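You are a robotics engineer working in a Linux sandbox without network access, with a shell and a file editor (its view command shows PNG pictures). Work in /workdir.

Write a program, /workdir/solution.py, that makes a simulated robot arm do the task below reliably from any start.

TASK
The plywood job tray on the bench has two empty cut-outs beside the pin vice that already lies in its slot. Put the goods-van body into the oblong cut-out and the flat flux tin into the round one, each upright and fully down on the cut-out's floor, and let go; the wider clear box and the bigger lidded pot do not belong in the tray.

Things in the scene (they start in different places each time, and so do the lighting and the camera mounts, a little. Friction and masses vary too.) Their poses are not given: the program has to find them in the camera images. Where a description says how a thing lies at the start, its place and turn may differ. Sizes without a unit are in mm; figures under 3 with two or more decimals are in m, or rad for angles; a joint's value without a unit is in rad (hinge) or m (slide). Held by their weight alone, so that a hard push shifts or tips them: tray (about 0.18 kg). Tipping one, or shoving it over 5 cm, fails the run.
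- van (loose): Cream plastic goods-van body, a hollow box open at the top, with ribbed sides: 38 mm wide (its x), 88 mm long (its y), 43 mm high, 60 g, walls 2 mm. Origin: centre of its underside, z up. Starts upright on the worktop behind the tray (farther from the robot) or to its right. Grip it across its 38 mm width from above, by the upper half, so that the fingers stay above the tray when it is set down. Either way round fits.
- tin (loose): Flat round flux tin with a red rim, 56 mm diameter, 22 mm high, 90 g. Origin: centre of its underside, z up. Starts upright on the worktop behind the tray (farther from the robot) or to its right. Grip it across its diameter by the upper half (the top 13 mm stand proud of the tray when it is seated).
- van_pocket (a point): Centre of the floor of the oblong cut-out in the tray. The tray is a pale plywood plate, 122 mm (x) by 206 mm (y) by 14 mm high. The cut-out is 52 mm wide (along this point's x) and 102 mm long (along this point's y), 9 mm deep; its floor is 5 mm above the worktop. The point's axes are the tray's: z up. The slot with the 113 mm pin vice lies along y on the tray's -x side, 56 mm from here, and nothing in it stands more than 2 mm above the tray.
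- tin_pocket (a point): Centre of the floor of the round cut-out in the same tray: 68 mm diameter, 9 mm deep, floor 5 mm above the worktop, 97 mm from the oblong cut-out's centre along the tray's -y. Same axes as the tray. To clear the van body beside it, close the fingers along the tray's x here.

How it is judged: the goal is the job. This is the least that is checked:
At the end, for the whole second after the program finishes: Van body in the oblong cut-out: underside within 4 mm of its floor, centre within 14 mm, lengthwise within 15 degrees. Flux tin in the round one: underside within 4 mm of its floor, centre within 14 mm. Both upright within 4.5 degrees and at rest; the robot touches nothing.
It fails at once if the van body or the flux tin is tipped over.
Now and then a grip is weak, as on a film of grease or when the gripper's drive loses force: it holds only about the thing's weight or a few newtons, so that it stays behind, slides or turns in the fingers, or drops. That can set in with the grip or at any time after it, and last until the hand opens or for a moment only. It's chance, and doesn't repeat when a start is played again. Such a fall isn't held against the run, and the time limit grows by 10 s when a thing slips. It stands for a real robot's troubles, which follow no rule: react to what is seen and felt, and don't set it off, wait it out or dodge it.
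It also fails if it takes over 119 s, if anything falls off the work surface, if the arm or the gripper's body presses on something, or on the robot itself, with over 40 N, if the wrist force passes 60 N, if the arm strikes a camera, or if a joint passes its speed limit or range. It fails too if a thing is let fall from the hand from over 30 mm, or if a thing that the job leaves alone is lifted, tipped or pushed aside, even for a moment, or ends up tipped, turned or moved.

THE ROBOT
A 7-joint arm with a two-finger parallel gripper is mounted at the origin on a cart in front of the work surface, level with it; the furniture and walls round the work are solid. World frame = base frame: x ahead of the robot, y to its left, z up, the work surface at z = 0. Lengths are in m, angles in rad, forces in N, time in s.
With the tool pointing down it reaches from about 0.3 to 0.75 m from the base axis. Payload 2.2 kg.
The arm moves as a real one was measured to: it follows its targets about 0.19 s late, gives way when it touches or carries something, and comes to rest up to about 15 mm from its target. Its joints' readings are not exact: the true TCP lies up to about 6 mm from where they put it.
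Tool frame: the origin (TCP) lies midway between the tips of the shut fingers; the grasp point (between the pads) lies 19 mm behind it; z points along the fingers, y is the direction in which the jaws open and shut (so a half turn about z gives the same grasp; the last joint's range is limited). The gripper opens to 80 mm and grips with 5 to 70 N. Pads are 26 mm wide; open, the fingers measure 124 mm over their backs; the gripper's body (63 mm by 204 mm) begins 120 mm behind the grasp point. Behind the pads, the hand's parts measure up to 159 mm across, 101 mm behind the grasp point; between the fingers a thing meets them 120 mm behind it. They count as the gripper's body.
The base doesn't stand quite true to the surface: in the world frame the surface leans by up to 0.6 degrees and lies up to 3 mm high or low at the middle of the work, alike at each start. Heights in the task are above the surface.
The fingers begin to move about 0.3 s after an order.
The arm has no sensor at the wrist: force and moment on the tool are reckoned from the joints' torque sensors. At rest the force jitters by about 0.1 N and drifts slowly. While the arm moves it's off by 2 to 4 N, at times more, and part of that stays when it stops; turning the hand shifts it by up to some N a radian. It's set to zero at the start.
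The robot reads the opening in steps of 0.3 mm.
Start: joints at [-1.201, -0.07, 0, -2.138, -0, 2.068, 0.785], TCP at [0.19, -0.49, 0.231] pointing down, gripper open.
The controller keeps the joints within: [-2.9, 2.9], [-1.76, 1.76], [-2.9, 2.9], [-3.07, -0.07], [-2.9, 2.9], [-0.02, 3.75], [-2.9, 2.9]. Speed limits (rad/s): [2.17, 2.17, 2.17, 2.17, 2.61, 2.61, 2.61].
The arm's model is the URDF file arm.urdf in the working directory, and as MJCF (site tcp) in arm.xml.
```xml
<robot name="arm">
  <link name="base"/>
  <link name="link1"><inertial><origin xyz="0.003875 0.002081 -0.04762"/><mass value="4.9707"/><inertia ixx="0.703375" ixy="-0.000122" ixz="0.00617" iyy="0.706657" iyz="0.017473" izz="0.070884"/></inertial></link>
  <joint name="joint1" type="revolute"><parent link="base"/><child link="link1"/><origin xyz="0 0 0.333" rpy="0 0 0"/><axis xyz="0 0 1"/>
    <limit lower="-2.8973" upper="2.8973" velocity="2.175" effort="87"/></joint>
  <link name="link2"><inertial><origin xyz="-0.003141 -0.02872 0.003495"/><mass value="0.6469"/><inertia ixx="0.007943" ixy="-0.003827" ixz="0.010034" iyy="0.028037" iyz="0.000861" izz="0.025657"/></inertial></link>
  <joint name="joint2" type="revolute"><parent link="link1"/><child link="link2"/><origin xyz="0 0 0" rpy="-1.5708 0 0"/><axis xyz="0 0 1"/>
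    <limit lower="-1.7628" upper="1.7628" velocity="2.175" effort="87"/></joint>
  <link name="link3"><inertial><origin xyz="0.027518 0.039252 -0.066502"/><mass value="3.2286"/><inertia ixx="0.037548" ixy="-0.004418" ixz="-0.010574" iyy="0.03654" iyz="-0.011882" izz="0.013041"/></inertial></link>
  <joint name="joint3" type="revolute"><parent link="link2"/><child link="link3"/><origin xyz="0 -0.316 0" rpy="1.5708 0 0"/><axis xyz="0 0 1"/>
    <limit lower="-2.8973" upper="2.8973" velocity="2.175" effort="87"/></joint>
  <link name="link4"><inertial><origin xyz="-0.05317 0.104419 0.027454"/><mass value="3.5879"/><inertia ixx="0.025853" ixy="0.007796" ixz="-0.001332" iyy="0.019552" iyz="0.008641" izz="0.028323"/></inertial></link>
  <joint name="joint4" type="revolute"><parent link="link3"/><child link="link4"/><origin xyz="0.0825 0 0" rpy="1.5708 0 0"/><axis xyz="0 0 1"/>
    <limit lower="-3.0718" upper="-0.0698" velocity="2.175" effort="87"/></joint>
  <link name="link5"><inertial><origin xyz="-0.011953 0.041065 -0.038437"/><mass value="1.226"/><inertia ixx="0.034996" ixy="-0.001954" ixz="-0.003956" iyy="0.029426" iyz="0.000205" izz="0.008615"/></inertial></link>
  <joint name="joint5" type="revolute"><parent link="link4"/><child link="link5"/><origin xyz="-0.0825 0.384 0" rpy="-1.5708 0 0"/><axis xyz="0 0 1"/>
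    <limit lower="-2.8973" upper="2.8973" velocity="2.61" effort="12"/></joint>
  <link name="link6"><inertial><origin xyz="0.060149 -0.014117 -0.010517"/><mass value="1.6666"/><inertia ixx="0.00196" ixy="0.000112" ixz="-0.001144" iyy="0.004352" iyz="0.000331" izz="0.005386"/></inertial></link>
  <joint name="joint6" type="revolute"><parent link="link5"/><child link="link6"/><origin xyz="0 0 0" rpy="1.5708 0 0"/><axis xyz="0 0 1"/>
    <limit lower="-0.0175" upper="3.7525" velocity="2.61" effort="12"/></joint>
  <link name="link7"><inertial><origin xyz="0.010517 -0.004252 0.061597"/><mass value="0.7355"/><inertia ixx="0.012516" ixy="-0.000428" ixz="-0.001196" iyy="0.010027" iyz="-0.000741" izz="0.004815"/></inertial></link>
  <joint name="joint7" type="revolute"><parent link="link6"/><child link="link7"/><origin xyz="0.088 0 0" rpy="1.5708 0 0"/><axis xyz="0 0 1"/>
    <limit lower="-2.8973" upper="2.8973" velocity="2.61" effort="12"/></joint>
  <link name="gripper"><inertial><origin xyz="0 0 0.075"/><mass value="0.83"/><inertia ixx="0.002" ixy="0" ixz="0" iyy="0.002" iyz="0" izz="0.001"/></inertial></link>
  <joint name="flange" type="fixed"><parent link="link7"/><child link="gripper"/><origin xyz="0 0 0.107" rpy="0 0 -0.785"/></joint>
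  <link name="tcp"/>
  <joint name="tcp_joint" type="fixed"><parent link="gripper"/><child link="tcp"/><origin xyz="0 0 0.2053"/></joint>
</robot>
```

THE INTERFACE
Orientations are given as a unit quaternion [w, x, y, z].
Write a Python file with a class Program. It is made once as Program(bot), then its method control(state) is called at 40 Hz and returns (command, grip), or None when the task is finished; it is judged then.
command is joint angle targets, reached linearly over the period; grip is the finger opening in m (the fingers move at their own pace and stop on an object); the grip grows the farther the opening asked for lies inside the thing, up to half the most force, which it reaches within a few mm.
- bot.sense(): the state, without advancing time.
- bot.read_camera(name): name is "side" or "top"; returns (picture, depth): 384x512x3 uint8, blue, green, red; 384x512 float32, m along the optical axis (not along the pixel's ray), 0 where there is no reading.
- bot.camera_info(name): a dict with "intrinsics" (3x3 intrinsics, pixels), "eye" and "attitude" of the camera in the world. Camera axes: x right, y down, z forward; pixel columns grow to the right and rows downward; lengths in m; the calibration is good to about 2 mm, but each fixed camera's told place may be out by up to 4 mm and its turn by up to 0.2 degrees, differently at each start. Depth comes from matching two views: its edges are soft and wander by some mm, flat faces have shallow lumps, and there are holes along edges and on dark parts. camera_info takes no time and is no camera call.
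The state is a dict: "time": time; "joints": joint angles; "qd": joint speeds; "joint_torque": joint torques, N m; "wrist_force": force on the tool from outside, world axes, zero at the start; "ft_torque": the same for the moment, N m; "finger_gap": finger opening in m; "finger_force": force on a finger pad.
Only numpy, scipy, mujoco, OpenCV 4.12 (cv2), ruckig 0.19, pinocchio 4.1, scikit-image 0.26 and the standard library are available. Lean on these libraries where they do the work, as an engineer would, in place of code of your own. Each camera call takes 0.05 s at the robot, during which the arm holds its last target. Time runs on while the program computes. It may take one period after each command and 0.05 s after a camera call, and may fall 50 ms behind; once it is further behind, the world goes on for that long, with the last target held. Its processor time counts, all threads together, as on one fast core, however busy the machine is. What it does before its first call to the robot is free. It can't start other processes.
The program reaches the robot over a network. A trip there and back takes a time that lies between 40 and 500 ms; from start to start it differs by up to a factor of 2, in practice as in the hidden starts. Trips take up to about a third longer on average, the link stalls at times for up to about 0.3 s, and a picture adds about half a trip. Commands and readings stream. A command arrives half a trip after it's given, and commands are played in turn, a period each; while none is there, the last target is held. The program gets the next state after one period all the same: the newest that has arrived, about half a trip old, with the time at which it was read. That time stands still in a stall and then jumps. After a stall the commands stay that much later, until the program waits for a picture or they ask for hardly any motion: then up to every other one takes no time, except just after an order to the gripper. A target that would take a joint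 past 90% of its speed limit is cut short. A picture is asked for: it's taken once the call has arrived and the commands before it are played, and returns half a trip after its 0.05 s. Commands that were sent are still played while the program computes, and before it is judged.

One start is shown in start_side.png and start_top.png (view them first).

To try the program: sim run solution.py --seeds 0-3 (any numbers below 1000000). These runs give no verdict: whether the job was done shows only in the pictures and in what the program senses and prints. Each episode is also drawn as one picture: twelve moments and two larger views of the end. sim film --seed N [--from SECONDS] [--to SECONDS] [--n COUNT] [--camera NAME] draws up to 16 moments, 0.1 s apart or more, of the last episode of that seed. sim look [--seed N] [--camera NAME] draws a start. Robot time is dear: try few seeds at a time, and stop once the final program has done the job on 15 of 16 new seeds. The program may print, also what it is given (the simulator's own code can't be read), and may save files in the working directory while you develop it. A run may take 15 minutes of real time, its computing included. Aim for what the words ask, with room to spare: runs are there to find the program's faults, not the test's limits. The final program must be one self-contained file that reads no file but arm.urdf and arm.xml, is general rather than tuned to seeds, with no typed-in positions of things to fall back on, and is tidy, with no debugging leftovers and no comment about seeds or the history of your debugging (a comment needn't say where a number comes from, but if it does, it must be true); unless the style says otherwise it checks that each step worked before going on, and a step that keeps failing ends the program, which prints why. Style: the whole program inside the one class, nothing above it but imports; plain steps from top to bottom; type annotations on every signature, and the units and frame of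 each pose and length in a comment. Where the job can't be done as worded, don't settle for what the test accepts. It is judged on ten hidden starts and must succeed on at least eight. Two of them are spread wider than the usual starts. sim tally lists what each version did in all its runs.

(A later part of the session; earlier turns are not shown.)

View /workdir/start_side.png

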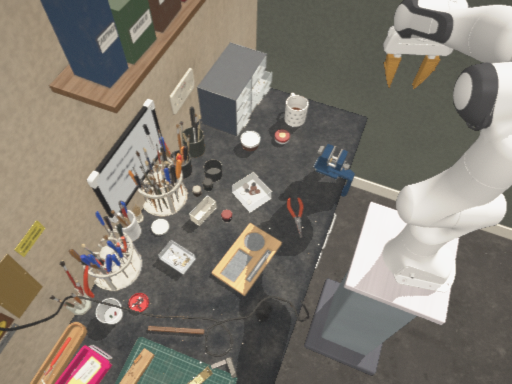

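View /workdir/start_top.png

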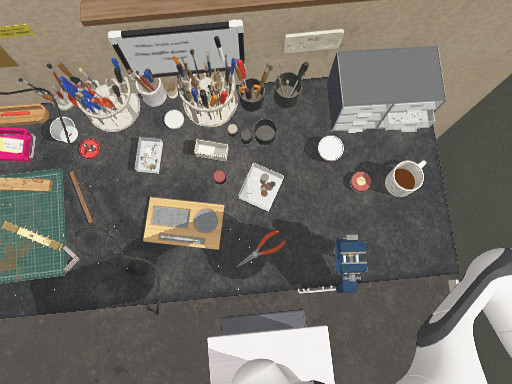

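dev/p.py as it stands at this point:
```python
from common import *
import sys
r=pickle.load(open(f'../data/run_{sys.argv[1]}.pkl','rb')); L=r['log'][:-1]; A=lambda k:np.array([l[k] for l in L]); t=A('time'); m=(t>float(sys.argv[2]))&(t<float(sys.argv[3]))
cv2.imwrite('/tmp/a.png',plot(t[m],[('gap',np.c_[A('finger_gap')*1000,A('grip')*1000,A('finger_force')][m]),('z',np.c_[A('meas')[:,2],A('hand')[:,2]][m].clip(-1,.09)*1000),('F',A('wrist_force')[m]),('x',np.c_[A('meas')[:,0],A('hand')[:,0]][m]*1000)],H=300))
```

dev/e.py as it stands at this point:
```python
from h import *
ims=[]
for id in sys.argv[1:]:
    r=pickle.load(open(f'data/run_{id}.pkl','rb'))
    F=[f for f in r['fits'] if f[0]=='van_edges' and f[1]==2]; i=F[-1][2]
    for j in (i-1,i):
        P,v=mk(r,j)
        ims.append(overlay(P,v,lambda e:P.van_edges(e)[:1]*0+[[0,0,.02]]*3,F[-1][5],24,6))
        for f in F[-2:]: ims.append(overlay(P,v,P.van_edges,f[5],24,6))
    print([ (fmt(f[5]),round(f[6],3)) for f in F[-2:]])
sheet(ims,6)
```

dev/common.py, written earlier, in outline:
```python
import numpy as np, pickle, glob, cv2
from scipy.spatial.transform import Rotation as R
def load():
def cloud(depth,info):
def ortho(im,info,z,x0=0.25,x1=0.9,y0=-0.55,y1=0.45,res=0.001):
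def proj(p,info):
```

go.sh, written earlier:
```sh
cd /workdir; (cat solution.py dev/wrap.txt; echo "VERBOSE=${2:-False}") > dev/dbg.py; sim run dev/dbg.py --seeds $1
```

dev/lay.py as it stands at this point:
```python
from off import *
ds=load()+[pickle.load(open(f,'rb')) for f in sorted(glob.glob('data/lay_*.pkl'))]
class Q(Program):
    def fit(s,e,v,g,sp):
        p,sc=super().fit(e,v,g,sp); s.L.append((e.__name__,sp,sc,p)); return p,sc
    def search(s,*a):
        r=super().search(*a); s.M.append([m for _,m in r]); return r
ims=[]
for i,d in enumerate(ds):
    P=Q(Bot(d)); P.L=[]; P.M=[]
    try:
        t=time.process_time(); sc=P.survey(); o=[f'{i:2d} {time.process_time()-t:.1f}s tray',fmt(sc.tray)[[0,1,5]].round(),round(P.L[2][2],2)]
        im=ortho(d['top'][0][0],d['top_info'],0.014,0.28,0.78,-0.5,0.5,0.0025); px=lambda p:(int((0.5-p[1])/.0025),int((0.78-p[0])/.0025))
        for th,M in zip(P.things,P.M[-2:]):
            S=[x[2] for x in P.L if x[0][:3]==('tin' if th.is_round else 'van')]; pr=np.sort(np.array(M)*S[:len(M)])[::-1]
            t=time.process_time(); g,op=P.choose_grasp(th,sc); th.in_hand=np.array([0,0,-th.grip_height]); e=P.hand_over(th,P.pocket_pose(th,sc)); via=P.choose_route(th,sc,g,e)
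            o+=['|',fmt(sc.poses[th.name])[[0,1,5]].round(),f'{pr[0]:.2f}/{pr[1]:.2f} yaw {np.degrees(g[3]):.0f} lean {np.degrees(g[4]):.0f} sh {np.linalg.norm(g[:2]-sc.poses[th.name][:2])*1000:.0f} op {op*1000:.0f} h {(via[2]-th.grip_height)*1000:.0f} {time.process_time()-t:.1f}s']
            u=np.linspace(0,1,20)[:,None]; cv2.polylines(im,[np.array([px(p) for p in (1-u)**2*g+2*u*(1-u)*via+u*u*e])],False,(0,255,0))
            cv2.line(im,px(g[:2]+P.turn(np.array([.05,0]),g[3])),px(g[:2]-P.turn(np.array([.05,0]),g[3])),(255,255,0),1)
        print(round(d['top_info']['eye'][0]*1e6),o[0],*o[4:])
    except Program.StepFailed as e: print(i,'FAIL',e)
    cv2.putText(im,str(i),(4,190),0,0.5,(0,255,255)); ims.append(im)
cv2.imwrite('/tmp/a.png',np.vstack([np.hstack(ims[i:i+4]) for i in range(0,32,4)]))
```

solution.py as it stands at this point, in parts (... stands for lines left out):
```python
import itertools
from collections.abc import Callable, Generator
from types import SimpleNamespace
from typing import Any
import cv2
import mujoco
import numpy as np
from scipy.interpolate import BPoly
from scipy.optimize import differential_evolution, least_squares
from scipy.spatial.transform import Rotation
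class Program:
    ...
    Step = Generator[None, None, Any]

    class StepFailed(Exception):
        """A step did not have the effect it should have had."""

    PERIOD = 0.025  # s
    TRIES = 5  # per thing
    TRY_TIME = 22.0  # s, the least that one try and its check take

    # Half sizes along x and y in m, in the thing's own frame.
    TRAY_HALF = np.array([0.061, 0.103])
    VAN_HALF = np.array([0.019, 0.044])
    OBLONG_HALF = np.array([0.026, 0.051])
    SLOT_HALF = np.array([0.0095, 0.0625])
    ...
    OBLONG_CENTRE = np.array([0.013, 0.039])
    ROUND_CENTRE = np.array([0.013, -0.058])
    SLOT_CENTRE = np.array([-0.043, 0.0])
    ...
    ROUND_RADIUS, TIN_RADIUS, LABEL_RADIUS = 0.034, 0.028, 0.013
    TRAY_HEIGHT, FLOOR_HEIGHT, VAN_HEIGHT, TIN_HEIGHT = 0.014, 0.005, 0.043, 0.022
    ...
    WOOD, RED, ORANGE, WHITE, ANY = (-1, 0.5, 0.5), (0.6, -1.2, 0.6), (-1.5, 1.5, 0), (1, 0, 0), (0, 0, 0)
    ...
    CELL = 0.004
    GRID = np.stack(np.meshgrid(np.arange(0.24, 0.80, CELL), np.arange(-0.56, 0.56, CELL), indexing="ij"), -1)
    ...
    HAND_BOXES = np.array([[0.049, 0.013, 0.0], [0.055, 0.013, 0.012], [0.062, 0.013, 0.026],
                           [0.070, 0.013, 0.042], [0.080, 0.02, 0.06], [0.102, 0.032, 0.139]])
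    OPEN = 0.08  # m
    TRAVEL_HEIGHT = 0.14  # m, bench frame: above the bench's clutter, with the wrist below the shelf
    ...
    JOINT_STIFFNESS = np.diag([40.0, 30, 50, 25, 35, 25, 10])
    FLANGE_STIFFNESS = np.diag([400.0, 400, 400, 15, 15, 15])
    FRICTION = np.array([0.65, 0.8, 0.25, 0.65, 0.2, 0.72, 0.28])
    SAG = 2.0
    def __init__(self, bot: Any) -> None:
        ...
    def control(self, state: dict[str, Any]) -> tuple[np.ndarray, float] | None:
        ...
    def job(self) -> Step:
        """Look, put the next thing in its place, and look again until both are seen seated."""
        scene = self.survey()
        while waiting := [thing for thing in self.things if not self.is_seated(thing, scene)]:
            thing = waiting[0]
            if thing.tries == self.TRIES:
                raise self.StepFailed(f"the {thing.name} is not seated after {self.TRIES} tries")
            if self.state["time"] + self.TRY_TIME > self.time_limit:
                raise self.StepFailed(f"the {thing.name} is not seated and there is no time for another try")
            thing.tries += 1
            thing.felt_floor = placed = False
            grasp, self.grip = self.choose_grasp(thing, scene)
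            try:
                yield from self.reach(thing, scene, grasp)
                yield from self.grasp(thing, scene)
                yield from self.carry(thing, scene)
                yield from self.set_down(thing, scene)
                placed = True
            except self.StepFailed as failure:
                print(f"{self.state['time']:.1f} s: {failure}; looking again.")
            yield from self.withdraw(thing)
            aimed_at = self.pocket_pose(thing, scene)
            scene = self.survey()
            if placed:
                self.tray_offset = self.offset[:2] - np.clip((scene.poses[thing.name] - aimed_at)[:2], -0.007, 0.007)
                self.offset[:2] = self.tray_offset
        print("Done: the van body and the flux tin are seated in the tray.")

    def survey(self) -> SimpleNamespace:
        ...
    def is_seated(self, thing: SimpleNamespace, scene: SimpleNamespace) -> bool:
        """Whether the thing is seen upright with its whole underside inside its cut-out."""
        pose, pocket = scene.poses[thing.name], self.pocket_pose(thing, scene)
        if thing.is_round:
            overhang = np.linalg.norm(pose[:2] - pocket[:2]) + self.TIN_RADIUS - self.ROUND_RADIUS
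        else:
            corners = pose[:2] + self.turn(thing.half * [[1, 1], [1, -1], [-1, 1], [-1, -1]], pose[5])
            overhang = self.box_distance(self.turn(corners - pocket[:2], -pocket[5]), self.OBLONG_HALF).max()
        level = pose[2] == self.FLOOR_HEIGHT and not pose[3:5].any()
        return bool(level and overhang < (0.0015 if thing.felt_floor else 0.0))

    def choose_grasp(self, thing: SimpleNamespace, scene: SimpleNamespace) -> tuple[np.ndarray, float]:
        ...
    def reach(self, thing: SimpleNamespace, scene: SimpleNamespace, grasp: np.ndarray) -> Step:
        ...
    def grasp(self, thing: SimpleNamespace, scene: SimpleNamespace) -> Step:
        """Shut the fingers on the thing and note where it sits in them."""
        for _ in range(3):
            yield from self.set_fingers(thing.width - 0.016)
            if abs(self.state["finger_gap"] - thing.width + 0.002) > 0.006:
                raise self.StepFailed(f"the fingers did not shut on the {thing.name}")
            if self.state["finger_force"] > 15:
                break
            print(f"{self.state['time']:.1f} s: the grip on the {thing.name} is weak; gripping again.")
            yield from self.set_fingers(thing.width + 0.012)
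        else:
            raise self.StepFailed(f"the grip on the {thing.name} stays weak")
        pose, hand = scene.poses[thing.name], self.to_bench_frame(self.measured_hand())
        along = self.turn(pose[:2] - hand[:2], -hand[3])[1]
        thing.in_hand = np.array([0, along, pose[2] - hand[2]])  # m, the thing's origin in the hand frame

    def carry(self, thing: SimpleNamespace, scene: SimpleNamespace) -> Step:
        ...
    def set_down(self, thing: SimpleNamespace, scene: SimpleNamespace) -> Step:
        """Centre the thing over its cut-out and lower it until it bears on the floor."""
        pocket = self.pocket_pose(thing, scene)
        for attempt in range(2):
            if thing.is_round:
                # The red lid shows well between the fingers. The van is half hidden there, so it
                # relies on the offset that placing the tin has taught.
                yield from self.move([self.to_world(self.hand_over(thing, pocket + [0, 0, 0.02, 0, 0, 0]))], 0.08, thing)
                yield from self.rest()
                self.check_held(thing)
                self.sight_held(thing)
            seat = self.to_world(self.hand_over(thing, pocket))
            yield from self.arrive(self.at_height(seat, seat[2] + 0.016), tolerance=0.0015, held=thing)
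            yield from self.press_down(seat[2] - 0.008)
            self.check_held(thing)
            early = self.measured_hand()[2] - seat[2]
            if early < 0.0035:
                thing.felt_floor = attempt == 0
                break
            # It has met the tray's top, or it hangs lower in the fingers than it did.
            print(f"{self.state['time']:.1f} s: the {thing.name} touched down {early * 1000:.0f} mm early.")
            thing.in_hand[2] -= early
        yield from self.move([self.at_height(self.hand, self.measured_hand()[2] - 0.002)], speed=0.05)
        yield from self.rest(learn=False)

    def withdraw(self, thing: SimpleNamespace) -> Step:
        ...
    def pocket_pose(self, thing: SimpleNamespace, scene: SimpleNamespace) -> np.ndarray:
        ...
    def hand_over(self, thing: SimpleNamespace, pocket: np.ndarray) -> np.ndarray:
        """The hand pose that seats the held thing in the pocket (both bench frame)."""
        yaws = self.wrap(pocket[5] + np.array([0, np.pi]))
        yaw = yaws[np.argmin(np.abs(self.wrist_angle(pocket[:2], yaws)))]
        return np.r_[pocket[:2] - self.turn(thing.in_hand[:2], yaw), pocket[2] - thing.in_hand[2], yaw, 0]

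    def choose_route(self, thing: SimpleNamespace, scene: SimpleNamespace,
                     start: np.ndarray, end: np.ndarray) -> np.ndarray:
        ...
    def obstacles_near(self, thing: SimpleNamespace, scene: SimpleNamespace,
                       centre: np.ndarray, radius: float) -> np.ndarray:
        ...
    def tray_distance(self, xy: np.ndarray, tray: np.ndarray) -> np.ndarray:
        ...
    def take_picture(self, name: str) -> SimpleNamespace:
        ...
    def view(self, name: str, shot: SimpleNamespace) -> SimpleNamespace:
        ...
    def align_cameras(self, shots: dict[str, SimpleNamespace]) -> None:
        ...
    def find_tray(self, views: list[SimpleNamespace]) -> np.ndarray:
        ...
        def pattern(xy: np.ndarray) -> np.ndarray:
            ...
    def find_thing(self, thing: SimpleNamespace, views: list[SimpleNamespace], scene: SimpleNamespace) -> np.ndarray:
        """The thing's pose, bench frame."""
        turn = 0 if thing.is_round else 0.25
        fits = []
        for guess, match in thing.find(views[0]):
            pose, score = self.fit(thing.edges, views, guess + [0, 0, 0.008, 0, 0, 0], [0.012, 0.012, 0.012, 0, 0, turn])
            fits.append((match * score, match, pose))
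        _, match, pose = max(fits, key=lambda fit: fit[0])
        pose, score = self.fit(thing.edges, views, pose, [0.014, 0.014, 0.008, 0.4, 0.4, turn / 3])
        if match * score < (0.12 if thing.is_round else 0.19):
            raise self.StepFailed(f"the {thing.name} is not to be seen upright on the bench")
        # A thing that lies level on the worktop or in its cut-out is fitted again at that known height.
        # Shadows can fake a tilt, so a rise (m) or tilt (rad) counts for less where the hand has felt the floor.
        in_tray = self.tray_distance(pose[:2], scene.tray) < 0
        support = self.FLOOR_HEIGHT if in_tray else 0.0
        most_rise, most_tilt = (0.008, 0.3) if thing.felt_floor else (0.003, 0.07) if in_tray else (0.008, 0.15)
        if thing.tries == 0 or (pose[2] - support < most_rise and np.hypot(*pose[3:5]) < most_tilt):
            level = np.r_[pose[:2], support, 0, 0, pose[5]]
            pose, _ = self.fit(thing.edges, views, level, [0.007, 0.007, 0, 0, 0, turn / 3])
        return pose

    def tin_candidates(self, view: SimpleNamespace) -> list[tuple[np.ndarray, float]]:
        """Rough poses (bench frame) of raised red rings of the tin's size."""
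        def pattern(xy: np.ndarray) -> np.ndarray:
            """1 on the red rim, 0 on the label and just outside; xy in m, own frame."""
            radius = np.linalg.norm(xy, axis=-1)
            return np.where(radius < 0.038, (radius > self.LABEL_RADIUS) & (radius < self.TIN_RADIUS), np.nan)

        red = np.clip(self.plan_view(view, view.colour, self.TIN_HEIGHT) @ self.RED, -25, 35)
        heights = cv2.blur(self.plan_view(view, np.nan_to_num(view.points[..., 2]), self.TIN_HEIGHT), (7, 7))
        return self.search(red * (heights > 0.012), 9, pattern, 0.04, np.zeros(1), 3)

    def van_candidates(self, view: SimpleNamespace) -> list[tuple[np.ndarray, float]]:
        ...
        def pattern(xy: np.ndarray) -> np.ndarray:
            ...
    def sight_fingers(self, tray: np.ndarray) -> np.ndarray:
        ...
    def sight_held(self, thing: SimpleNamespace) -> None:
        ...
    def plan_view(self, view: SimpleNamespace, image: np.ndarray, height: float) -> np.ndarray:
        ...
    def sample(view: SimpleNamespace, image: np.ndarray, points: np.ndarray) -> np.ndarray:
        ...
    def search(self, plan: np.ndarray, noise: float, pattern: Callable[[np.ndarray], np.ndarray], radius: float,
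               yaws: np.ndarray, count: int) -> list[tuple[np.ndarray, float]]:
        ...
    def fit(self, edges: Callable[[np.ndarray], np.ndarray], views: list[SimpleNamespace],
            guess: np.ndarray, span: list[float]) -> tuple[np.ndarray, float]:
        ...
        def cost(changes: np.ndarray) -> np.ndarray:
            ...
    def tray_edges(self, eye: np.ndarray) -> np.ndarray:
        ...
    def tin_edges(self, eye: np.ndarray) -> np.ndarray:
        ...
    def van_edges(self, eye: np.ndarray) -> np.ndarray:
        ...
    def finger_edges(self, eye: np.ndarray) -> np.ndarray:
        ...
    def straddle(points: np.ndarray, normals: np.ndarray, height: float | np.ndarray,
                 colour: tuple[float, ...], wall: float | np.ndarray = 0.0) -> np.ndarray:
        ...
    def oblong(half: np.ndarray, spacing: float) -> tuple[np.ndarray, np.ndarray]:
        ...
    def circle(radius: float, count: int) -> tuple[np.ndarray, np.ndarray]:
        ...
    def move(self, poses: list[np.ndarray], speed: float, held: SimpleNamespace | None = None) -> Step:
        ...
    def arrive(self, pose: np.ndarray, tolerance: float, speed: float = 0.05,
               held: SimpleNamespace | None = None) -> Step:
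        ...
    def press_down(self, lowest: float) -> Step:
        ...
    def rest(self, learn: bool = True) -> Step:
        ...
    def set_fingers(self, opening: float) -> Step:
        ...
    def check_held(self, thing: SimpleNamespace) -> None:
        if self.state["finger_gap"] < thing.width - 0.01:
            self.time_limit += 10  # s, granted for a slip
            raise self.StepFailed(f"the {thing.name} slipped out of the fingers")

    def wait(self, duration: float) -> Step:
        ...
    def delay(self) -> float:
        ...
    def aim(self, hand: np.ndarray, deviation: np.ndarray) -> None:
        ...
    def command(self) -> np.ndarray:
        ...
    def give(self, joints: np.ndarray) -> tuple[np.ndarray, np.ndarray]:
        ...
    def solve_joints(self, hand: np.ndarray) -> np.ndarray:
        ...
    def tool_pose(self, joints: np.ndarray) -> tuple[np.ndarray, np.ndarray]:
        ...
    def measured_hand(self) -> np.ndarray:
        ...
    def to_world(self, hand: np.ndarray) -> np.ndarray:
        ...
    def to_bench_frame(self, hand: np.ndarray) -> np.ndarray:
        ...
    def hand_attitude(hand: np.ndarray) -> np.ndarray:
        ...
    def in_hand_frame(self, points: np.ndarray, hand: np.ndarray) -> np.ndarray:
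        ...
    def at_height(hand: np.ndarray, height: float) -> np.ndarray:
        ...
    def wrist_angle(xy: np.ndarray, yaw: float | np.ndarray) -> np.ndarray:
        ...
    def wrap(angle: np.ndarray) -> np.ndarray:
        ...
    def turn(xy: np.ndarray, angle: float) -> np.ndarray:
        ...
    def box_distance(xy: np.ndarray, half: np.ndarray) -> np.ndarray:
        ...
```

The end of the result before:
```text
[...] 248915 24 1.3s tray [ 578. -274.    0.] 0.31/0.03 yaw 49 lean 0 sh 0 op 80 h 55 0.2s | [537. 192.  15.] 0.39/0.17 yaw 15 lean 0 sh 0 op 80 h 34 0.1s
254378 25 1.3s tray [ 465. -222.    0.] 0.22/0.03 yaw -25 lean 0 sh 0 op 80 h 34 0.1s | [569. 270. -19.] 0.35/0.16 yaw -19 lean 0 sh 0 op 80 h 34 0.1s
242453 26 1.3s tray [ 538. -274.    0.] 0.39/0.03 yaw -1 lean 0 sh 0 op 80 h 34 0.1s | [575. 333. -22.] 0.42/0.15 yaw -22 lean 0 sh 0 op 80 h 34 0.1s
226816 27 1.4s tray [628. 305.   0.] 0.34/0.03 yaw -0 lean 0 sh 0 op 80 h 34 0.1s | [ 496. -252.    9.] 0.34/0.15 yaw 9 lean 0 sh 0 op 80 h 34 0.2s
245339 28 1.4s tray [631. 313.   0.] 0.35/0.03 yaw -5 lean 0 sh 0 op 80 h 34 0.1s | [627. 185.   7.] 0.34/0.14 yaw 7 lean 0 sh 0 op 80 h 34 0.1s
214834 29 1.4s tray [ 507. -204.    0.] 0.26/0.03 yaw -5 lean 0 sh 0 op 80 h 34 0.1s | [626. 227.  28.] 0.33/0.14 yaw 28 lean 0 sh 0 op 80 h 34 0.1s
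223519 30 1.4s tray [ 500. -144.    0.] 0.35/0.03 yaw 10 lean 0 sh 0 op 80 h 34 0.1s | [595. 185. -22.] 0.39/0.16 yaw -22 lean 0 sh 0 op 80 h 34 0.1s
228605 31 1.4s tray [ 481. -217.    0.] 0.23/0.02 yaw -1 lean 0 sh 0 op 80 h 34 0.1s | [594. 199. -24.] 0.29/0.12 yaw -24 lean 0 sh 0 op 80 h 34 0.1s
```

```bash
cd /workdir; bash dev/go.sh 112-115
```

```text
seed 112: ran (71.28 s, 4.77 s of it while the program computed)
  peaks (forces smoothed over 0.04 s; joint_speed as a share of its limit): {'wrist_N': 6.32, 'joint_speed': 0.63}
  printed:
    [0.7] survey 228122 tray [435.9 173.3   9.8] | tin [131.7 174.   -5. ] -10 free [ 1.8 -1.6  2.1 58.6] False | ody [155.7 -28.4  -5. ] 12 free [ 1.2  0.5  0.1 55.1] False
    [7.5] finger_edges shift [-4.4 -3.9  0. ] [0. 0. 0.] 0.55
    [11.7] pressed True z-lowest 11.4 xy [ 0.7 -0.1] Fz 6.9
    [14.1] grasp flux tin 52.1 35.0 yaw/lean [-0.2  0. ] [  0.   -0.1 -11.9] off [5.  3.2 5.7]
    [14.2] grip force fell to 6.5
    15.0 s: the flux tin slipped out of the fingers; looking again.
    [21.6] survey 228122 tray [435.9 173.3   9.9] | tin [128.2 174.5  -5. ] -10 free [ 1.5 -1.9  2.7 58.5] False | ody [155.7 -28.4  -5. ] 11 free [ 1.3  0.8  0.1 55. ] False
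    [27.9] finger_edges shift [-0.2  0.2  0. ] [0. 0. 0.] 0.54
    [31.7] grasp flux tin 49.7 35.0 yaw/lean [-0.1  0. ] [  0.    1.1 -11.6] off [5.1 3.  5.7]
    [35.8] tin_edges shift [-0.6  1.9  0. ] [0. 0. 0.] 0.42
    [39.1] pressed True z-lowest 7.1 xy [ 1.  -0.7] Fz 4.3
    [46.0] survey 228122 tray [436.1 173.    9.9] | tin [ 1.  -0.6  0. ] -10 free [ 5.9 -2.1  5.  58.2] True | ody [155.5 -28.4  -5. ] 11 free [ 0.9  0.6 -0.1 54.9] False
    [51.5] finger_edges shift [-1.2  0.1  0. ] [0. 0. 0.] 0.45
    [55.5] grasp van body 35.8 35.0 yaw/lean [21.4  0. ] [  0.    0.9 -24.6] off [5.6 1.6 5.7]
    [61.8] pressed True z-lowest 7.3 xy [ 1.  -0.6] Fz 6.1
    [68.9] survey 228122 tray [436.3 173.1   9.8] | tin [ 0.9 -0.5  0. ] -10 free [ 5.  -3.1  5.3 58.1] True | ody [-0.2 -0.9  0. ] 0 free [ 2.6  2.   0.9 41.2] True
    Done: the van body and the flux tin are seated in the tray.
seed 113: ran (63.98 s, 3.83 s of it while the program computed)
  peaks (forces smoothed over 0.04 s; joint_speed as a share of its limit): {'wrist_N': 10.94, 'joint_speed': 0.62}
  printed:
    [1.1] survey 256838 tray [462.9 217.4 -12. ] | tin [ 216.3 -293.7   -5. ] 12 free [-6.3 -1.2  0.1 52.9] False | ody [112.3  28.6  -5. ] -10 free [-1.9 -0.3 -1.1 51.9] False
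    [7.4] finger_edges shift [1.4 5.8 0. ] [0. 0. 0.] 0.39
    [12.0] pressed True z-lowest 18.7 xy [ 0.9 -0.3] Fz 11.6
    [16.1] grasp flux tin 52.1 35.2 yaw/lean [-2.  0.] [  0.    0.1 -11.3] off [-2.8 -2.5  3.6]
    [22.8] tin_edges shift [-2.1 -1.9  0. ] [0. 0. 0.] 0.21
    [27.7] pressed True z-lowest 7.5 xy [ 0.5 -0.4] Fz 4.2
    [35.1] survey 256838 tray [462.9 217.3 -12.1] | tin [-0.2 -1.   0. ] 12 free [ 4.7 -0.1  2.7 57.7] True | ody [112.1  28.9  -5. ] -10 free [-2.1 -0.7 -1.8 51.6] False
    [41.0] finger_edges shift [-0.7  0.5  0. ] [0. 0. 0.] 0.35
    [46.5] grasp van body 36.3 35.0 yaw/lean [-22.2   0. ] [  0.    0.7 -23.4] off [ 0.4 -0.2  3.6]
    [54.0] pressed True z-lowest 7.8 xy [-0.3 -0.3] Fz 4.4
    [61.5] survey 256838 tray [463.1 217.3 -12.1] | tin [-0.2 -1.   0. ] 12 free [ 4.6 -0.3  1.7 57.8] True | ody [-0.7 -1.2  0. ] 0 free [ 4.4 -1.7  1.5 50.7] True
    Done: the van body and the flux tin are seated in the tray.
seed 114: ran (56.57 s, 3.82 s of it while the program computed)
  peaks (forces smoothed over 0.04 s; joint_speed as a share of its limit): {'wrist_N': 12.34, 'joint_speed': 0.62}
  printed:
    [0.8] survey 234938 tray [442.9 179.2   7. ] | tin [ -64.1 -383.9   -5. ] -7 free [-2.  -0.8  1.6 55.4] False | ody [212.  -13.5  -5. ] -9 free [ 1.8  0.4  0.4 48.6] False
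    [5.8] finger_edges shift [-8.2  3.4  0. ] [0. 0. 0.] 0.35
    [10.2] pressed True z-lowest 17.4 xy [ 0.6 -0.3] Fz 10.7
    [13.9] grasp flux tin 52.1 35.0 yaw/lean [-53.   0.] [  0.   -0.  -10.9] off [ 7.7 -0.6  6.9]
    [19.5] tin_edges shift [-0.4 -2.2  0. ] [0. 0. 0.] 0.28
    [23.0] pressed True z-lowest 3.8 xy [1.4 0.1] Fz 1.9
    [30.2] survey 234938 tray [444.8 179.1   7.6] | tin [ 1.  -0.1  0. ] -8 free [ 5.7  1.   1.8 61.8] True | ody [210.3 -15.4  -5. ] -10 free [ 2.1  0.6  0.1 48.5] False
    [35.9] finger_edges shift [-3.5 -0.8  0. ] [0. 0. 0.] 0.46
    [40.0] grasp van body 35.8 35.0 yaw/lean [-2.2  0. ] [  0.    0.2 -24.7] off [8.1 2.3 6.9]
    [47.0] pressed True z-lowest 6.3 xy [ 0.7 -0. ] Fz 2.0
    [54.1] survey 234938 tray [444.9 179.    7.6] | tin [ 0.8 -0.1  0. ] -8 free [ 6.6  1.1  1.8 61.7] True | ody [-2.9 -1.8  0. ] -1 free [ 6.  -0.4  4.6 49.6] True
    Done: the van body and the flux tin are seated in the tray.
seed 115: ran (61.34 s, 3.93 s of it while the program computed)
  peaks (forces smoothed over 0.04 s; joint_speed as a share of its limit): {'wrist_N': 11.39, 'joint_speed': 0.63}
  printed:
    [1.2] survey 232508 tray [445.9 204.3 -10.6] | tin [   3.4 -306.    -5. ] 11 free [-2.2  0.8  2.8 53.6] False | ody [203.6 -96.4  -5. ] -13 free [-0.8  0.6 -0.3 47.5] False
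    [7.7] finger_edges shift [-4.9  1.3  0. ] [0. 0. 0.] 0.39
    [12.2] pressed True z-lowest 16.6 xy [0.9 0.3] Fz 11.5
    [15.1] grasp flux tin 52.1 35.0 yaw/lean [-0.6  0. ] [  0.   -0.2 -12.7] off [4.7 0.5 4.3]
    [20.0] tin_edges shift [-0.6 -2.6  0. ] [0. 0. 0.] 0.22
    [23.7] pressed True z-lowest 7.8 xy [1.9 0. ] Fz 5.5
    [31.3] survey 232508 tray [445.9 204.2 -10.4] | tin [ 1.4 -0.4  0. ] 10 free [ 5.2 -0.8  1.8 56. ] True | ody [203.5 -96.8  -5. ] -13 free [-0.7  0.1 -0.1 47.2] False
    [36.8] finger_edges shift [-2.4  0.   0. ] [0. 0. 0.] 0.32
    [41.4] grasp van body 38.7 33.5 yaw/lean [-23.6 -15. ] [  0.   -0.3 -25.5] off [6.2 3.8 4.3]
    [50.9] pressed True z-lowest 10.2 xy [ 1.  -0.1] Fz 5.8
    [58.8] survey 232508 tray [445.9 204.2 -10.6] | tin [ 1.4 -0.4  0. ] 11 free [ 5.5  0.2  3.4 56.1] True | ody [-7.2  0.3  0. ] -1 free [10.4  0.9 12.6 39.9] True
    Done: the van body and the flux tin are seated in the tray.
seed 112 drawn, picture: /workdir/pics/film_44_112.png
seed 113 drawn, picture: /workdir/pics/film_44_113.png
seed 114 drawn, picture: /workdir/pics/film_44_114.png
seed 115 drawn, picture: /workdir/pics/film_44_115.png
4 run
```

```bash
cd /workdir/dev; python p.py 234938 8 28; cp /tmp/a.png /tmp/b.png; python e.py 232508 234938; python - <<'E'
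from common import *
for id,a,b in (('232508',40,53),('228122',13,17),('228122',30,40)):
    L=pickle.load(open(f'../data/run_{id}.pkl','rb'))['log']
    print([(round(l['time'],1),round(l['finger_gap']*1000,1),round(l['finger_force'])) for l in L[::12] if a<l['time']<b])
E
```

View /tmp/a.png

View /tmp/b.png

```text
[(array([457.5, 241.8,  10.4,   0.9,  12.6, -10.3]), np.float64(0.399)), (array([458.8, 241.7,   5. ,   0. ,   0. , -11.2]), np.float64(0.203))]
[(array([446.8, 216.9,   6. ,  -0.4,   4.6,   6.6]), np.float64(0.496)), (array([450. , 217.2,   5. ,   0. ,   0. ,   6.8]), np.float64(0.463))]
[(40.1, 80.1, 0), (40.4, 80.1, 0), (40.6, 80.1, 0), (41.0, 51.8, 0), (41.3, 38.7, 33), (41.7, 38.7, 33), (42.0, 38.7, 33), (42.3, 38.7, 33), (42.6, 38.7, 33), (42.9, 38.7, 33), (43.2, 38.7, 33), (43.5, 38.7, 33), (43.8, 38.7, 33), (44.1, 38.7, 33), (44.4, 38.7, 33), (44.7, 38.7, 33), (45.0, 38.7, 33), (45.3, 38.7, 33), (45.5, 38.7, 33), (45.9, 38.7, 33), (46.2, 38.7, 33), (46.5, 38.7, 33), (46.8, 38.7, 33), (47.1, 38.7, 33), (47.4, 38.7, 33), (47.7, 38.7, 33), (48.0, 38.7, 33), (48.2, 38.7, 33), (48.6, 38.7, 33), (48.9, 38.7, 33), (49.2, 38.7, 33), (49.5, 38.7, 33), (49.8, 38.7, 33), (50.0, 38.7, 33), (50.4, 38.7, 34), (50.7, 38.7, 34), (51.0, 38.7, 34), (51.3, 38.7, 34), (51.6, 38.7, 33), (51.9, 38.7, 33), (52.2, 38.7, 33), (52.5, 38.7, 33), (52.8, 38.7, 33)]
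[(13.2, 80.1, 0), (13.6, 80.1, 0), (13.9, 60.1, 0), (14.2, 53.4, 6), (14.6, 53.4, 6), (14.9, 52.9, 6), (15.1, 40.3, 0), (15.5, 40.0, 0), (15.8, 40.0, 0), (16.1, 59.8, 0), (16.2, 71.0, 0), (16.7, 72.1, 0), (17.0, 72.1, 0)]
[(30.2, 80.1, 0), (30.6, 80.1, 0), (30.8, 80.1, 0), (31.2, 75.8, 0), (31.5, 49.7, 35), (31.8, 49.7, 35), (32.1, 49.7, 35), (32.4, 49.7, 35), (32.8, 49.7, 35), (33.0, 49.7, 35), (33.4, 49.7, 35), (33.6, 49.7, 35), (33.9, 49.7, 35), (34.2, 49.7, 35), (34.5, 49.7, 35), (34.8, 49.7, 35), (35.1, 49.7, 35), (35.9, 49.7, 35), (36.1, 49.7, 35), (36.5, 49.7, 35), (36.8, 49.7, 35), (37.1, 49.7, 35), (37.4, 49.7, 35), (37.7, 49.7, 35), (37.8, 49.7, 35), (38.3, 49.7, 35), (38.6, 49.7, 35), (38.9, 49.7, 35), (39.2, 49.7, 35), (39.5, 49.7, 35), (39.8, 49.7, 35)]
```

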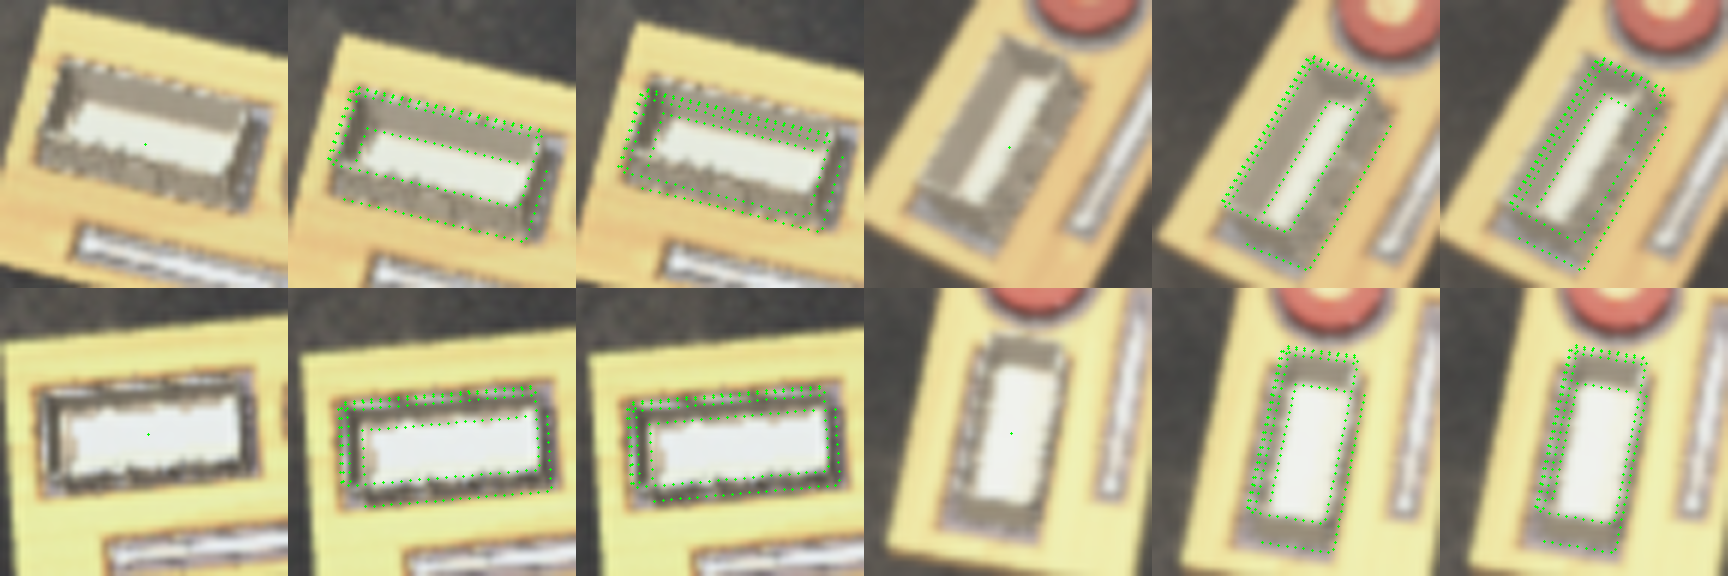

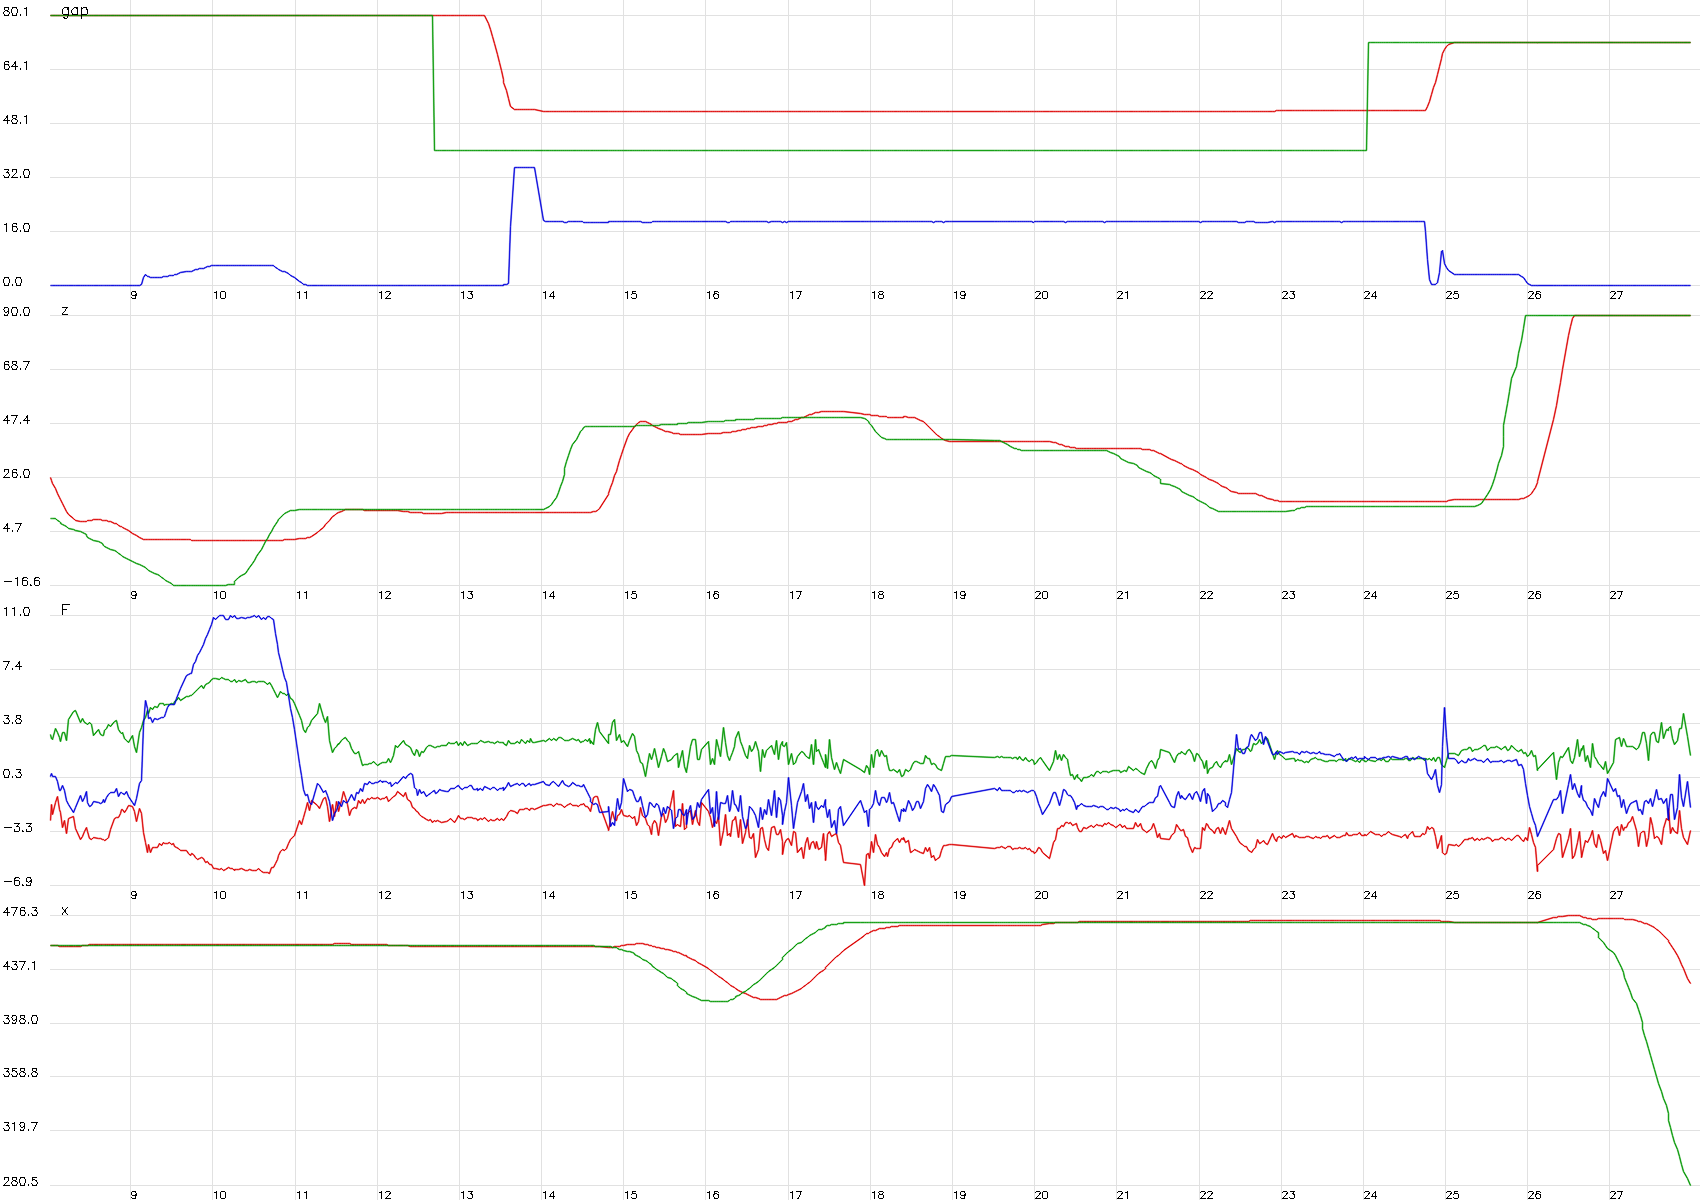

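```bash
cd /workdir; python - <<'E'
s=open('solution.py').read()
def rep(a,b):
    global s
    assert a in s,a
    s=s.replace(a,b)
def between(a,b,new):
    global s
    i=s.index(a); j=s.index(b,i); s=s[:i]+new+s[j:]
between("        # A thing that lies level","    def tin_candidates",'''        # A thing that lies level on the worktop or in its cut-out is fitted again at that known height.
        # Shadows can fake a tilt, so a tilt (rad) counts for less where the hand has felt the floor.
        in_tray = self.tray_distance(pose[:2], scene.tray) < 0
        support, most_rise = (self.FLOOR_HEIGHT, 0.003) if in_tray else (0.0, 0.008)
        most_tilt = 0.09 if in_tray and not thing.felt_floor else 0.16
        level, level_score = self.fit(thing.edges, views, np.r_[pose[:2], support, 0, 0, pose[5]],
                                      [0.007, 0.007, 0, 0, 0, turn / 3])
        is_level = pose[2] - support < most_rise and np.hypot(*pose[3:5]) < most_tilt and level_score > 0.8 * score
        return level if is_level or thing.tries == 0 else pose

''')
rep("overhang < (0.0015 if thing.felt_floor else 0.0))","overhang < 0)")
rep("TRY_TIME = 22.0  # s, the least that one try and its check take","TRY_TIME = 27.0  # s, about what one try and its check take")
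rep("thing.width - 0.016)\n            if abs(self.state[\"finger_gap\"] - thing.width + 0.002) > 0.006:","thing.width - 0.02)\n            if not -0.011 < self.state[\"finger_gap\"] - thing.width < 0.006:")
rep("thing.width - 0.01:","thing.width - 0.013:")
rep("# m, the thing's origin in the hand frame\n","# m, from the TCP to the thing's origin, own frame\n        thing.lean = self.hand[4]  # kept until it is set down, so that the thing stays upright\n")
rep("pocket[2] - thing.in_hand[2], yaw, 0]","pocket[2] - thing.in_hand[2], yaw, thing.lean]")
rep("            yield from self.press_down(seat[2] - 0.008)","            bears = yield from self.press_down(seat[2] - 0.008)")
rep("thing.felt_floor = attempt == 0","thing.felt_floor = bears and attempt == 0")
rep("""        yield from self.move([self.at_height(self.hand, self.measured_hand()[2] - 0.002)], speed=0.05)
""","""        # Ease off the push, with the fingertips above the tray so that they can open.
        above_tray = self.to_world(self.at_height(self.hand, self.TRAY_HEIGHT + 0.0015))[2]
        yield from self.move([self.at_height(self.hand, max(self.measured_hand()[2] - 0.002, above_tray))], speed=0.05)
""")
rep("""                self.tray_offset = self.offset[:2] - np.clip((scene.poses[thing.name] - aimed_at)[:2], -0.007, 0.007)
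""","""                # Where the thing has landed tells how far the arm is out at the tray.
                self.tray_offset = self.offset[:2] - np.clip((scene.poses[thing.name] - aimed_at)[:2], -0.005, 0.005)
""")
open('solution.py','w').write(s)
w=open('dev/lay.py').read().replace("th.in_hand=","th.lean=g[4]; th.in_hand="); open('dev/lay.py','w').write(w)
E
cat > dev/drop.txt <<'E'
VERBOSE=False
Dbg=Program
class Program(Dbg):
    # development only: lets go of each thing once, just as it comes over the tray, to try the recovery
    def carry(s,th,sc):
        rng=np.random.default_rng(int(s.id)+th.is_round); edge=rng.uniform(-0.045,0.0); done=th.tries>1
        for _ in super().carry(th,sc):
            h=s.to_bench_frame(s.hand)
            if not done and s.tray_distance(h[:2],sc.tray)<edge:
                done=True; s.say('DROP',th.name,round(edge*1000))
                yield from s.move([s.to_world(s.at_height(h,th.grip_height+0.026))],0.05); yield from s.rest()
                yield from s.set_fingers(th.width+0.012); raise s.StepFailed('test drop')
            yield
E
bash dev/go.sh 115; cat solution.py dev/wrap.txt dev/drop.txt > dev/droptest.py; sim run dev/droptest.py --seeds 5-7
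```

```text
seed 115: ran (59.18 s, 3.86 s of it while the program computed)
  peaks (forces smoothed over 0.04 s; joint_speed as a share of its limit): {'wrist_N': 12.17, 'joint_speed': 0.67}
  printed:
    [1.2] survey 232508 tray [445.9 204.3 -10.6] | tin [   3.4 -306.    -5. ] 11 free [-2.2  0.8  2.8 53.6] False | ody [203.6 -96.4  -5. ] -13 free [-0.8  0.6 -0.3 47.5] False
    [7.7] finger_edges shift [-4.9  1.3  0. ] [0. 0. 0.] 0.39
    [12.2] pressed True z-lowest 16.5 xy [0.9 0.2] Fz 12.2
    [15.1] grasp flux tin 52.1 35.0 yaw/lean [-0.6  0. ] [  0.   -0.1 -12.7] off [4.7 0.4 4.2]
    [20.0] tin_edges shift [-0.6 -2.6  0. ] [0. 0. 0.] 0.22
    [23.8] pressed True z-lowest 7.8 xy [1.9 0. ] Fz 5.5
    [31.3] survey 232508 tray [445.9 204.3 -10.5] | tin [ 1.6 -0.3  0. ] 11 free [ 4.9 -2.   4.2 56.2] True | ody [203.6 -96.5  -5. ] -13 free [-0.7  0.4 -0.2 47.3] False
    [36.8] finger_edges shift [-2.3 -0.3  0. ] [0. 0. 0.] 0.31
    [41.4] grasp van body 38.7 33.5 yaw/lean [-23.7 -15. ] [  0.   -0.4 -25.6] off [6.  4.  4.2]
    [49.0] pressed True z-lowest 7.4 xy [ 1.  -0.1] Fz 3.8
    [56.7] survey 232508 tray [446.  204.2 -10.5] | tin [ 1.5 -0.3  0. ] 11 free [ 5.2 -0.4  4.7 55.5] True | ody [-1.4 -2.5  0. ] 0 free [ 3.8 -3.7  2.1 48.3] True
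    Done: the van body and the flux tin are seated in the tray.
seed 115 drawn, picture: /workdir/pics/film_45_115.png
1 run
seed 5: ran (100.17 s, 5.99 s of it while the program computed)
  peaks (forces smoothed over 0.04 s; joint_speed as a share of its limit): {'wrist_N': 11.11, 'joint_speed': 0.63}
  printed:
    [1.1] survey 223688 tray [418.4 162.3  13.7] | tin [  41.3 -431.8   -5. ] -14 free [-3.5 -4.5  0.5 55.1] False | ody [184.5  39.8  -5. ] -15 free [ 3.3  0.8 -0.3 51.2] False
    [8.9] finger_edges shift [-4.2  5.4  0. ] [0. 0. 0.] 0.27
    [14.5] pressed True z-lowest 18.2 xy [ 0.6 -0.2] Fz 10.1
    [18.7] grasp flux tin 51.5 19.2 yaw/lean [73.7  0. ] [  0.   -0.6 -11. ] off [ 3.2 -1.9  6.3]
    [23.3] DROP flux tin -26
    25.6 s: test drop; looking again.
    [31.1] survey 223688 tray [418.4 162.2  13.5] | tin [-21.2 -22.8   9.1] -13 free [14.1 -4.7  1.5 62. ] False | ody [184.3  40.5  -5. ] -15 free [ 3.4  1.  -0.1 51.3] False
    [36.4] finger_edges shift [-0.6 -7.7  0. ] [0. 0. 0.] 0.24
    [40.4] grasp flux tin 48.9 35.0 yaw/lean [3.5 0. ] [  0.   -0.7 -11.8] off [3.8 5.8 6.3]
    [43.0] tin_edges shift [-0.9  1.5  0. ] [0. 0. 0.] 0.33
    [47.6] pressed True z-lowest 7.9 xy [ 0.8 -0. ] Fz 5.7
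    [55.1] survey 223688 tray [418.4 162.3  13.8] | tin [ 0.3 -0.7  0. ] -14 free [ 5.5 -1.   1.9 62. ] True | ody [184.5  39.5  -5. ] -15 free [ 3.5  0.8 -0.  51.3] False
    [61.2] finger_edges shift [-1.2  1.8  0. ] [0. 0. 0.] 0.34
    [65.6] grasp van body 35.5 35.0 yaw/lean [-1.3  0. ] [  0.    1.2 -24.7] off [5.  2.8 6.3]
    [65.9] grip force fell to 10.8
    [67.2] DROP van body -9
    69.4 s: test drop; looking again.
    [75.5] survey 223688 tray [418.3 162.2  13.9] | tin [ 0.6 -0.3  0. ] -14 free [ 5.2 -1.7  2.5 61.7] True | ody [35.5 10.  11.3] -4 free [16.3 -0.6  0.4 54.4] False
    [81.2] finger_edges shift [-0.2  1.1  0. ] [0. 0. 0.] 0.24
    [85.6] grasp van body 35.2 35.0 yaw/lean [10.2  0. ] [  0.    0.7 -25. ] off [4.  3.5 6.3]
    [90.2] pressed True z-lowest 10.0 xy [0.7 0.1] Fz 9.1
    [97.5] survey 223688 tray [418.6 162.2  13.7] | tin [ 0.3 -0.4  0. ] -14 free [ 5.3 -2.7  3.1 62.1] True | ody [-1.1  0.7  3.6] 0 free [ 8.6 -0.3 -0.1 41.9] False
    Stopped: the van body is not seated and there is no time for another try.
seed 6: ran (97.2 s, 5.95 s of it while the program computed)
  peaks (forces smoothed over 0.04 s; joint_speed as a share of its limit): {'wrist_N': 8.27, 'joint_speed': 0.64}
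  printed:
    [0.9] survey 232349 tray [408.9 180.5  14.9] | tin [222.4  -2.6  -5. ] -15 free [ 2.7 -3.3  1.8 56.3] False | ody [-106.2 -520.7   -5. ] -29 free [ 3.4 -1.3  0.1 46.4] False
    [7.1] finger_edges shift [-3.6 -0.3  0. ] [0. 0. 0.] 0.41
    [11.0] pressed True z-lowest 17.8 xy [ 1.1 -0.6] Fz 8.2
    [14.6] grasp flux tin 52.1 35.1 yaw/lean [14.9  0. ] [  0.    0.4 -10.7] off [2.4 1.8 5. ]
    [16.4] DROP flux tin -4
    18.5 s: test drop; looking again.
    [24.0] survey 232349 tray [408.7 180.3  14.8] | tin [38.8  0.2 10.5] -15 free [15.5 -0.7  2.9 57.5] False | ody [-105.3 -520.8   -5. ] -29 free [ 3.  -1.2  0.3 46.2] False
    [29.4] finger_edges shift [ 0.4 -1.6  0. ] [0. 0. 0.] 0.27
    [33.2] grasp flux tin 51.8 35.0 yaw/lean [4.8 0. ] [  0.    0.6 -11.5] off [1.9 3.5 5. ]
    [35.6] tin_edges shift [-1.   0.7  0. ] [0. 0. 0.] 0.32
    [39.1] pressed True z-lowest 9.3 xy [ 1.7 -0.1] Fz 7.4
    [46.1] survey 232349 tray [409.  180.3  15. ] | tin [ 1.1 -1.5  0. ] -15 free [ 6.4 -1.7  4.5 57. ] True | ody [-106.6 -520.3   -5. ] -30 free [ 3.3 -1.4  0.  46.3] False
    [50.4] finger_edges shift [-1.7  1.5  0. ] [0. 0. 0.] 0.39
    [54.5] grasp van body 36.3 35.0 yaw/lean [-14.6   0. ] [  0.    1.2 -24.5] off [2.8 2.5 5. ]
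    [58.3] DROP van body -8
    61.4 s: test drop; looking again.
    [66.6] survey 232349 tray [408.8 180.6  15. ] | tin [ 1.1 -1.8  0. ] -15 free [ 6.9 -1.2  4.5 56.9] True | ody [ -36.2 -174.7    9.2] -18 free [14.2 -8.   2.5 42.2] False
    [71.5] finger_edges shift [-1.7  0.4  0. ] [0. 0. 0.] 0.49
    [75.6] grasp van body 36.3 34.4 yaw/lean [-3.  0.] [  0.   -2.3 -24.7] off [2.9 3.6 5. ]
    [83.2] pressed True z-lowest 13.3 xy [5.8 3.4] Fz 8.0
    83.2 s: the van body touched down 5 mm early.
    [87.3] pressed True z-lowest 9.4 xy [1.5 0.5] Fz 7.6
    [94.7] survey 232349 tray [409.1 180.2  14.9] | tin [ 1.1 -1.5  0. ] -15 free [ 6.6 -1.9  3.  56.9] True | ody [-7.6 -4.1  3. ] -1 free [ 8.  -1.1  8.9 44.9] False
    Stopped: the van body is not seated and there is no time for another try.
seed 7: ran (105.63 s, 5.89 s of it while the program computed)
  peaks (forces smoothed over 0.04 s; joint_speed as a share of its limit): {'wrist_N': 7.98, 'joint_speed': 0.63}
  printed:
    [1.4] survey 249772 tray [442.2 181.6  -9.3] | tin [ 82.2 204.6  -5. ] 9 free [-0.7 -3.2  1.7 59.9] False | ody [183.   43.4  -5. ] 46 free [-0.  -0.8  0.1 55.1] False
    [8.8] finger_edges shift [-4.2 -1.2  0. ] [0. 0. 0.] 0.38
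    [13.6] pressed True z-lowest 13.5 xy [ 0.6 -0.5] Fz 8.8
    [16.8] grasp flux tin 52.1 35.1 yaw/lean [0.7 0. ] [  0.    0.5 -11.3] off [4.3 1.1 6.2]
    [18.4] DROP flux tin -22
    21.1 s: test drop; looking again.
    [27.6] survey 249772 tray [442.1 181.7  -9.4] | tin [24.6 62.1  6.8] 9 free [11.8 -1.   1.  62.8] False | ody [183.1  43.6  -5. ] 47 free [-0.  -0.1 -0.1 55. ] False
    [33.7] finger_edges shift [-0.1  0.2  0. ] [0. 0. 0.] 0.25
    [42.1] grasp flux tin 52.1 35.0 yaw/lean [0.6 0. ] [  0.    0.4 -11.6] off [4.4 0.9 6.2]
    [45.3] tin_edges shift [0.2 1.6 0. ] [0. 0. 0.] 0.16
    [49.2] pressed True z-lowest 5.6 xy [1.4 1.2] Fz 4.4
    [57.0] survey 249772 tray [442.2 181.7  -9.4] | tin [-0.5  0.2  0. ] 9 free [ 4.8 -2.8  3.8 61.3] True | ody [183.1  43.5  -5. ] 46 free [-0.1 -0.2 -0.1 54.9] False
    [63.1] finger_edges shift [ 0.5 -0.7  0. ] [0. 0. 0.] 0.25
    [68.0] grasp van body 36.3 35.0 yaw/lean [37.  0.] [  0.   -0.3 -24.6] off [ 4.  -0.3  6.2]
    [70.1] DROP van body -30
    72.7 s: test drop; looking again.
    [79.2] survey 249772 tray [442.5 181.8  -9.5] | tin [-0.7  0.2  0. ] 9 free [ 4.9 -2.5  3.4 61.4] True | ody [3.3 1.4 3.6] 0 free [ 8.6  0.3 -1.4 44.3] False
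    [85.4] finger_edges shift [ 0.8 -3.   0. ] [0. 0. 0.] 0.28
    [90.1] grasp van body 38.4 33.6 yaw/lean [-9.  0.] [  0.    0.8 -24.7] off [3.7 2.  6.2]
    [95.0] pressed True z-lowest 11.0 xy [1.4 0.1] Fz 7.4
    [103.0] survey 249772 tray [443.  181.7  -9.6] | tin [-0.9  0.3  0. ] 10 free [ 4.8 -2.1  1.6 61.3] True | ody [-0.7 -2.2  0. ] 0 free [ 6.3  0.2 -2.7 45.3] True
    Done: the van body and the flux tin are seated in the tray.
seed 5 drawn, picture: /workdir/pics/film_48_5.png
seed 6 drawn, picture: /workdir/pics/film_48_6.png
seed 7 drawn, picture: /workdir/pics/film_48_7.png
3 run
```

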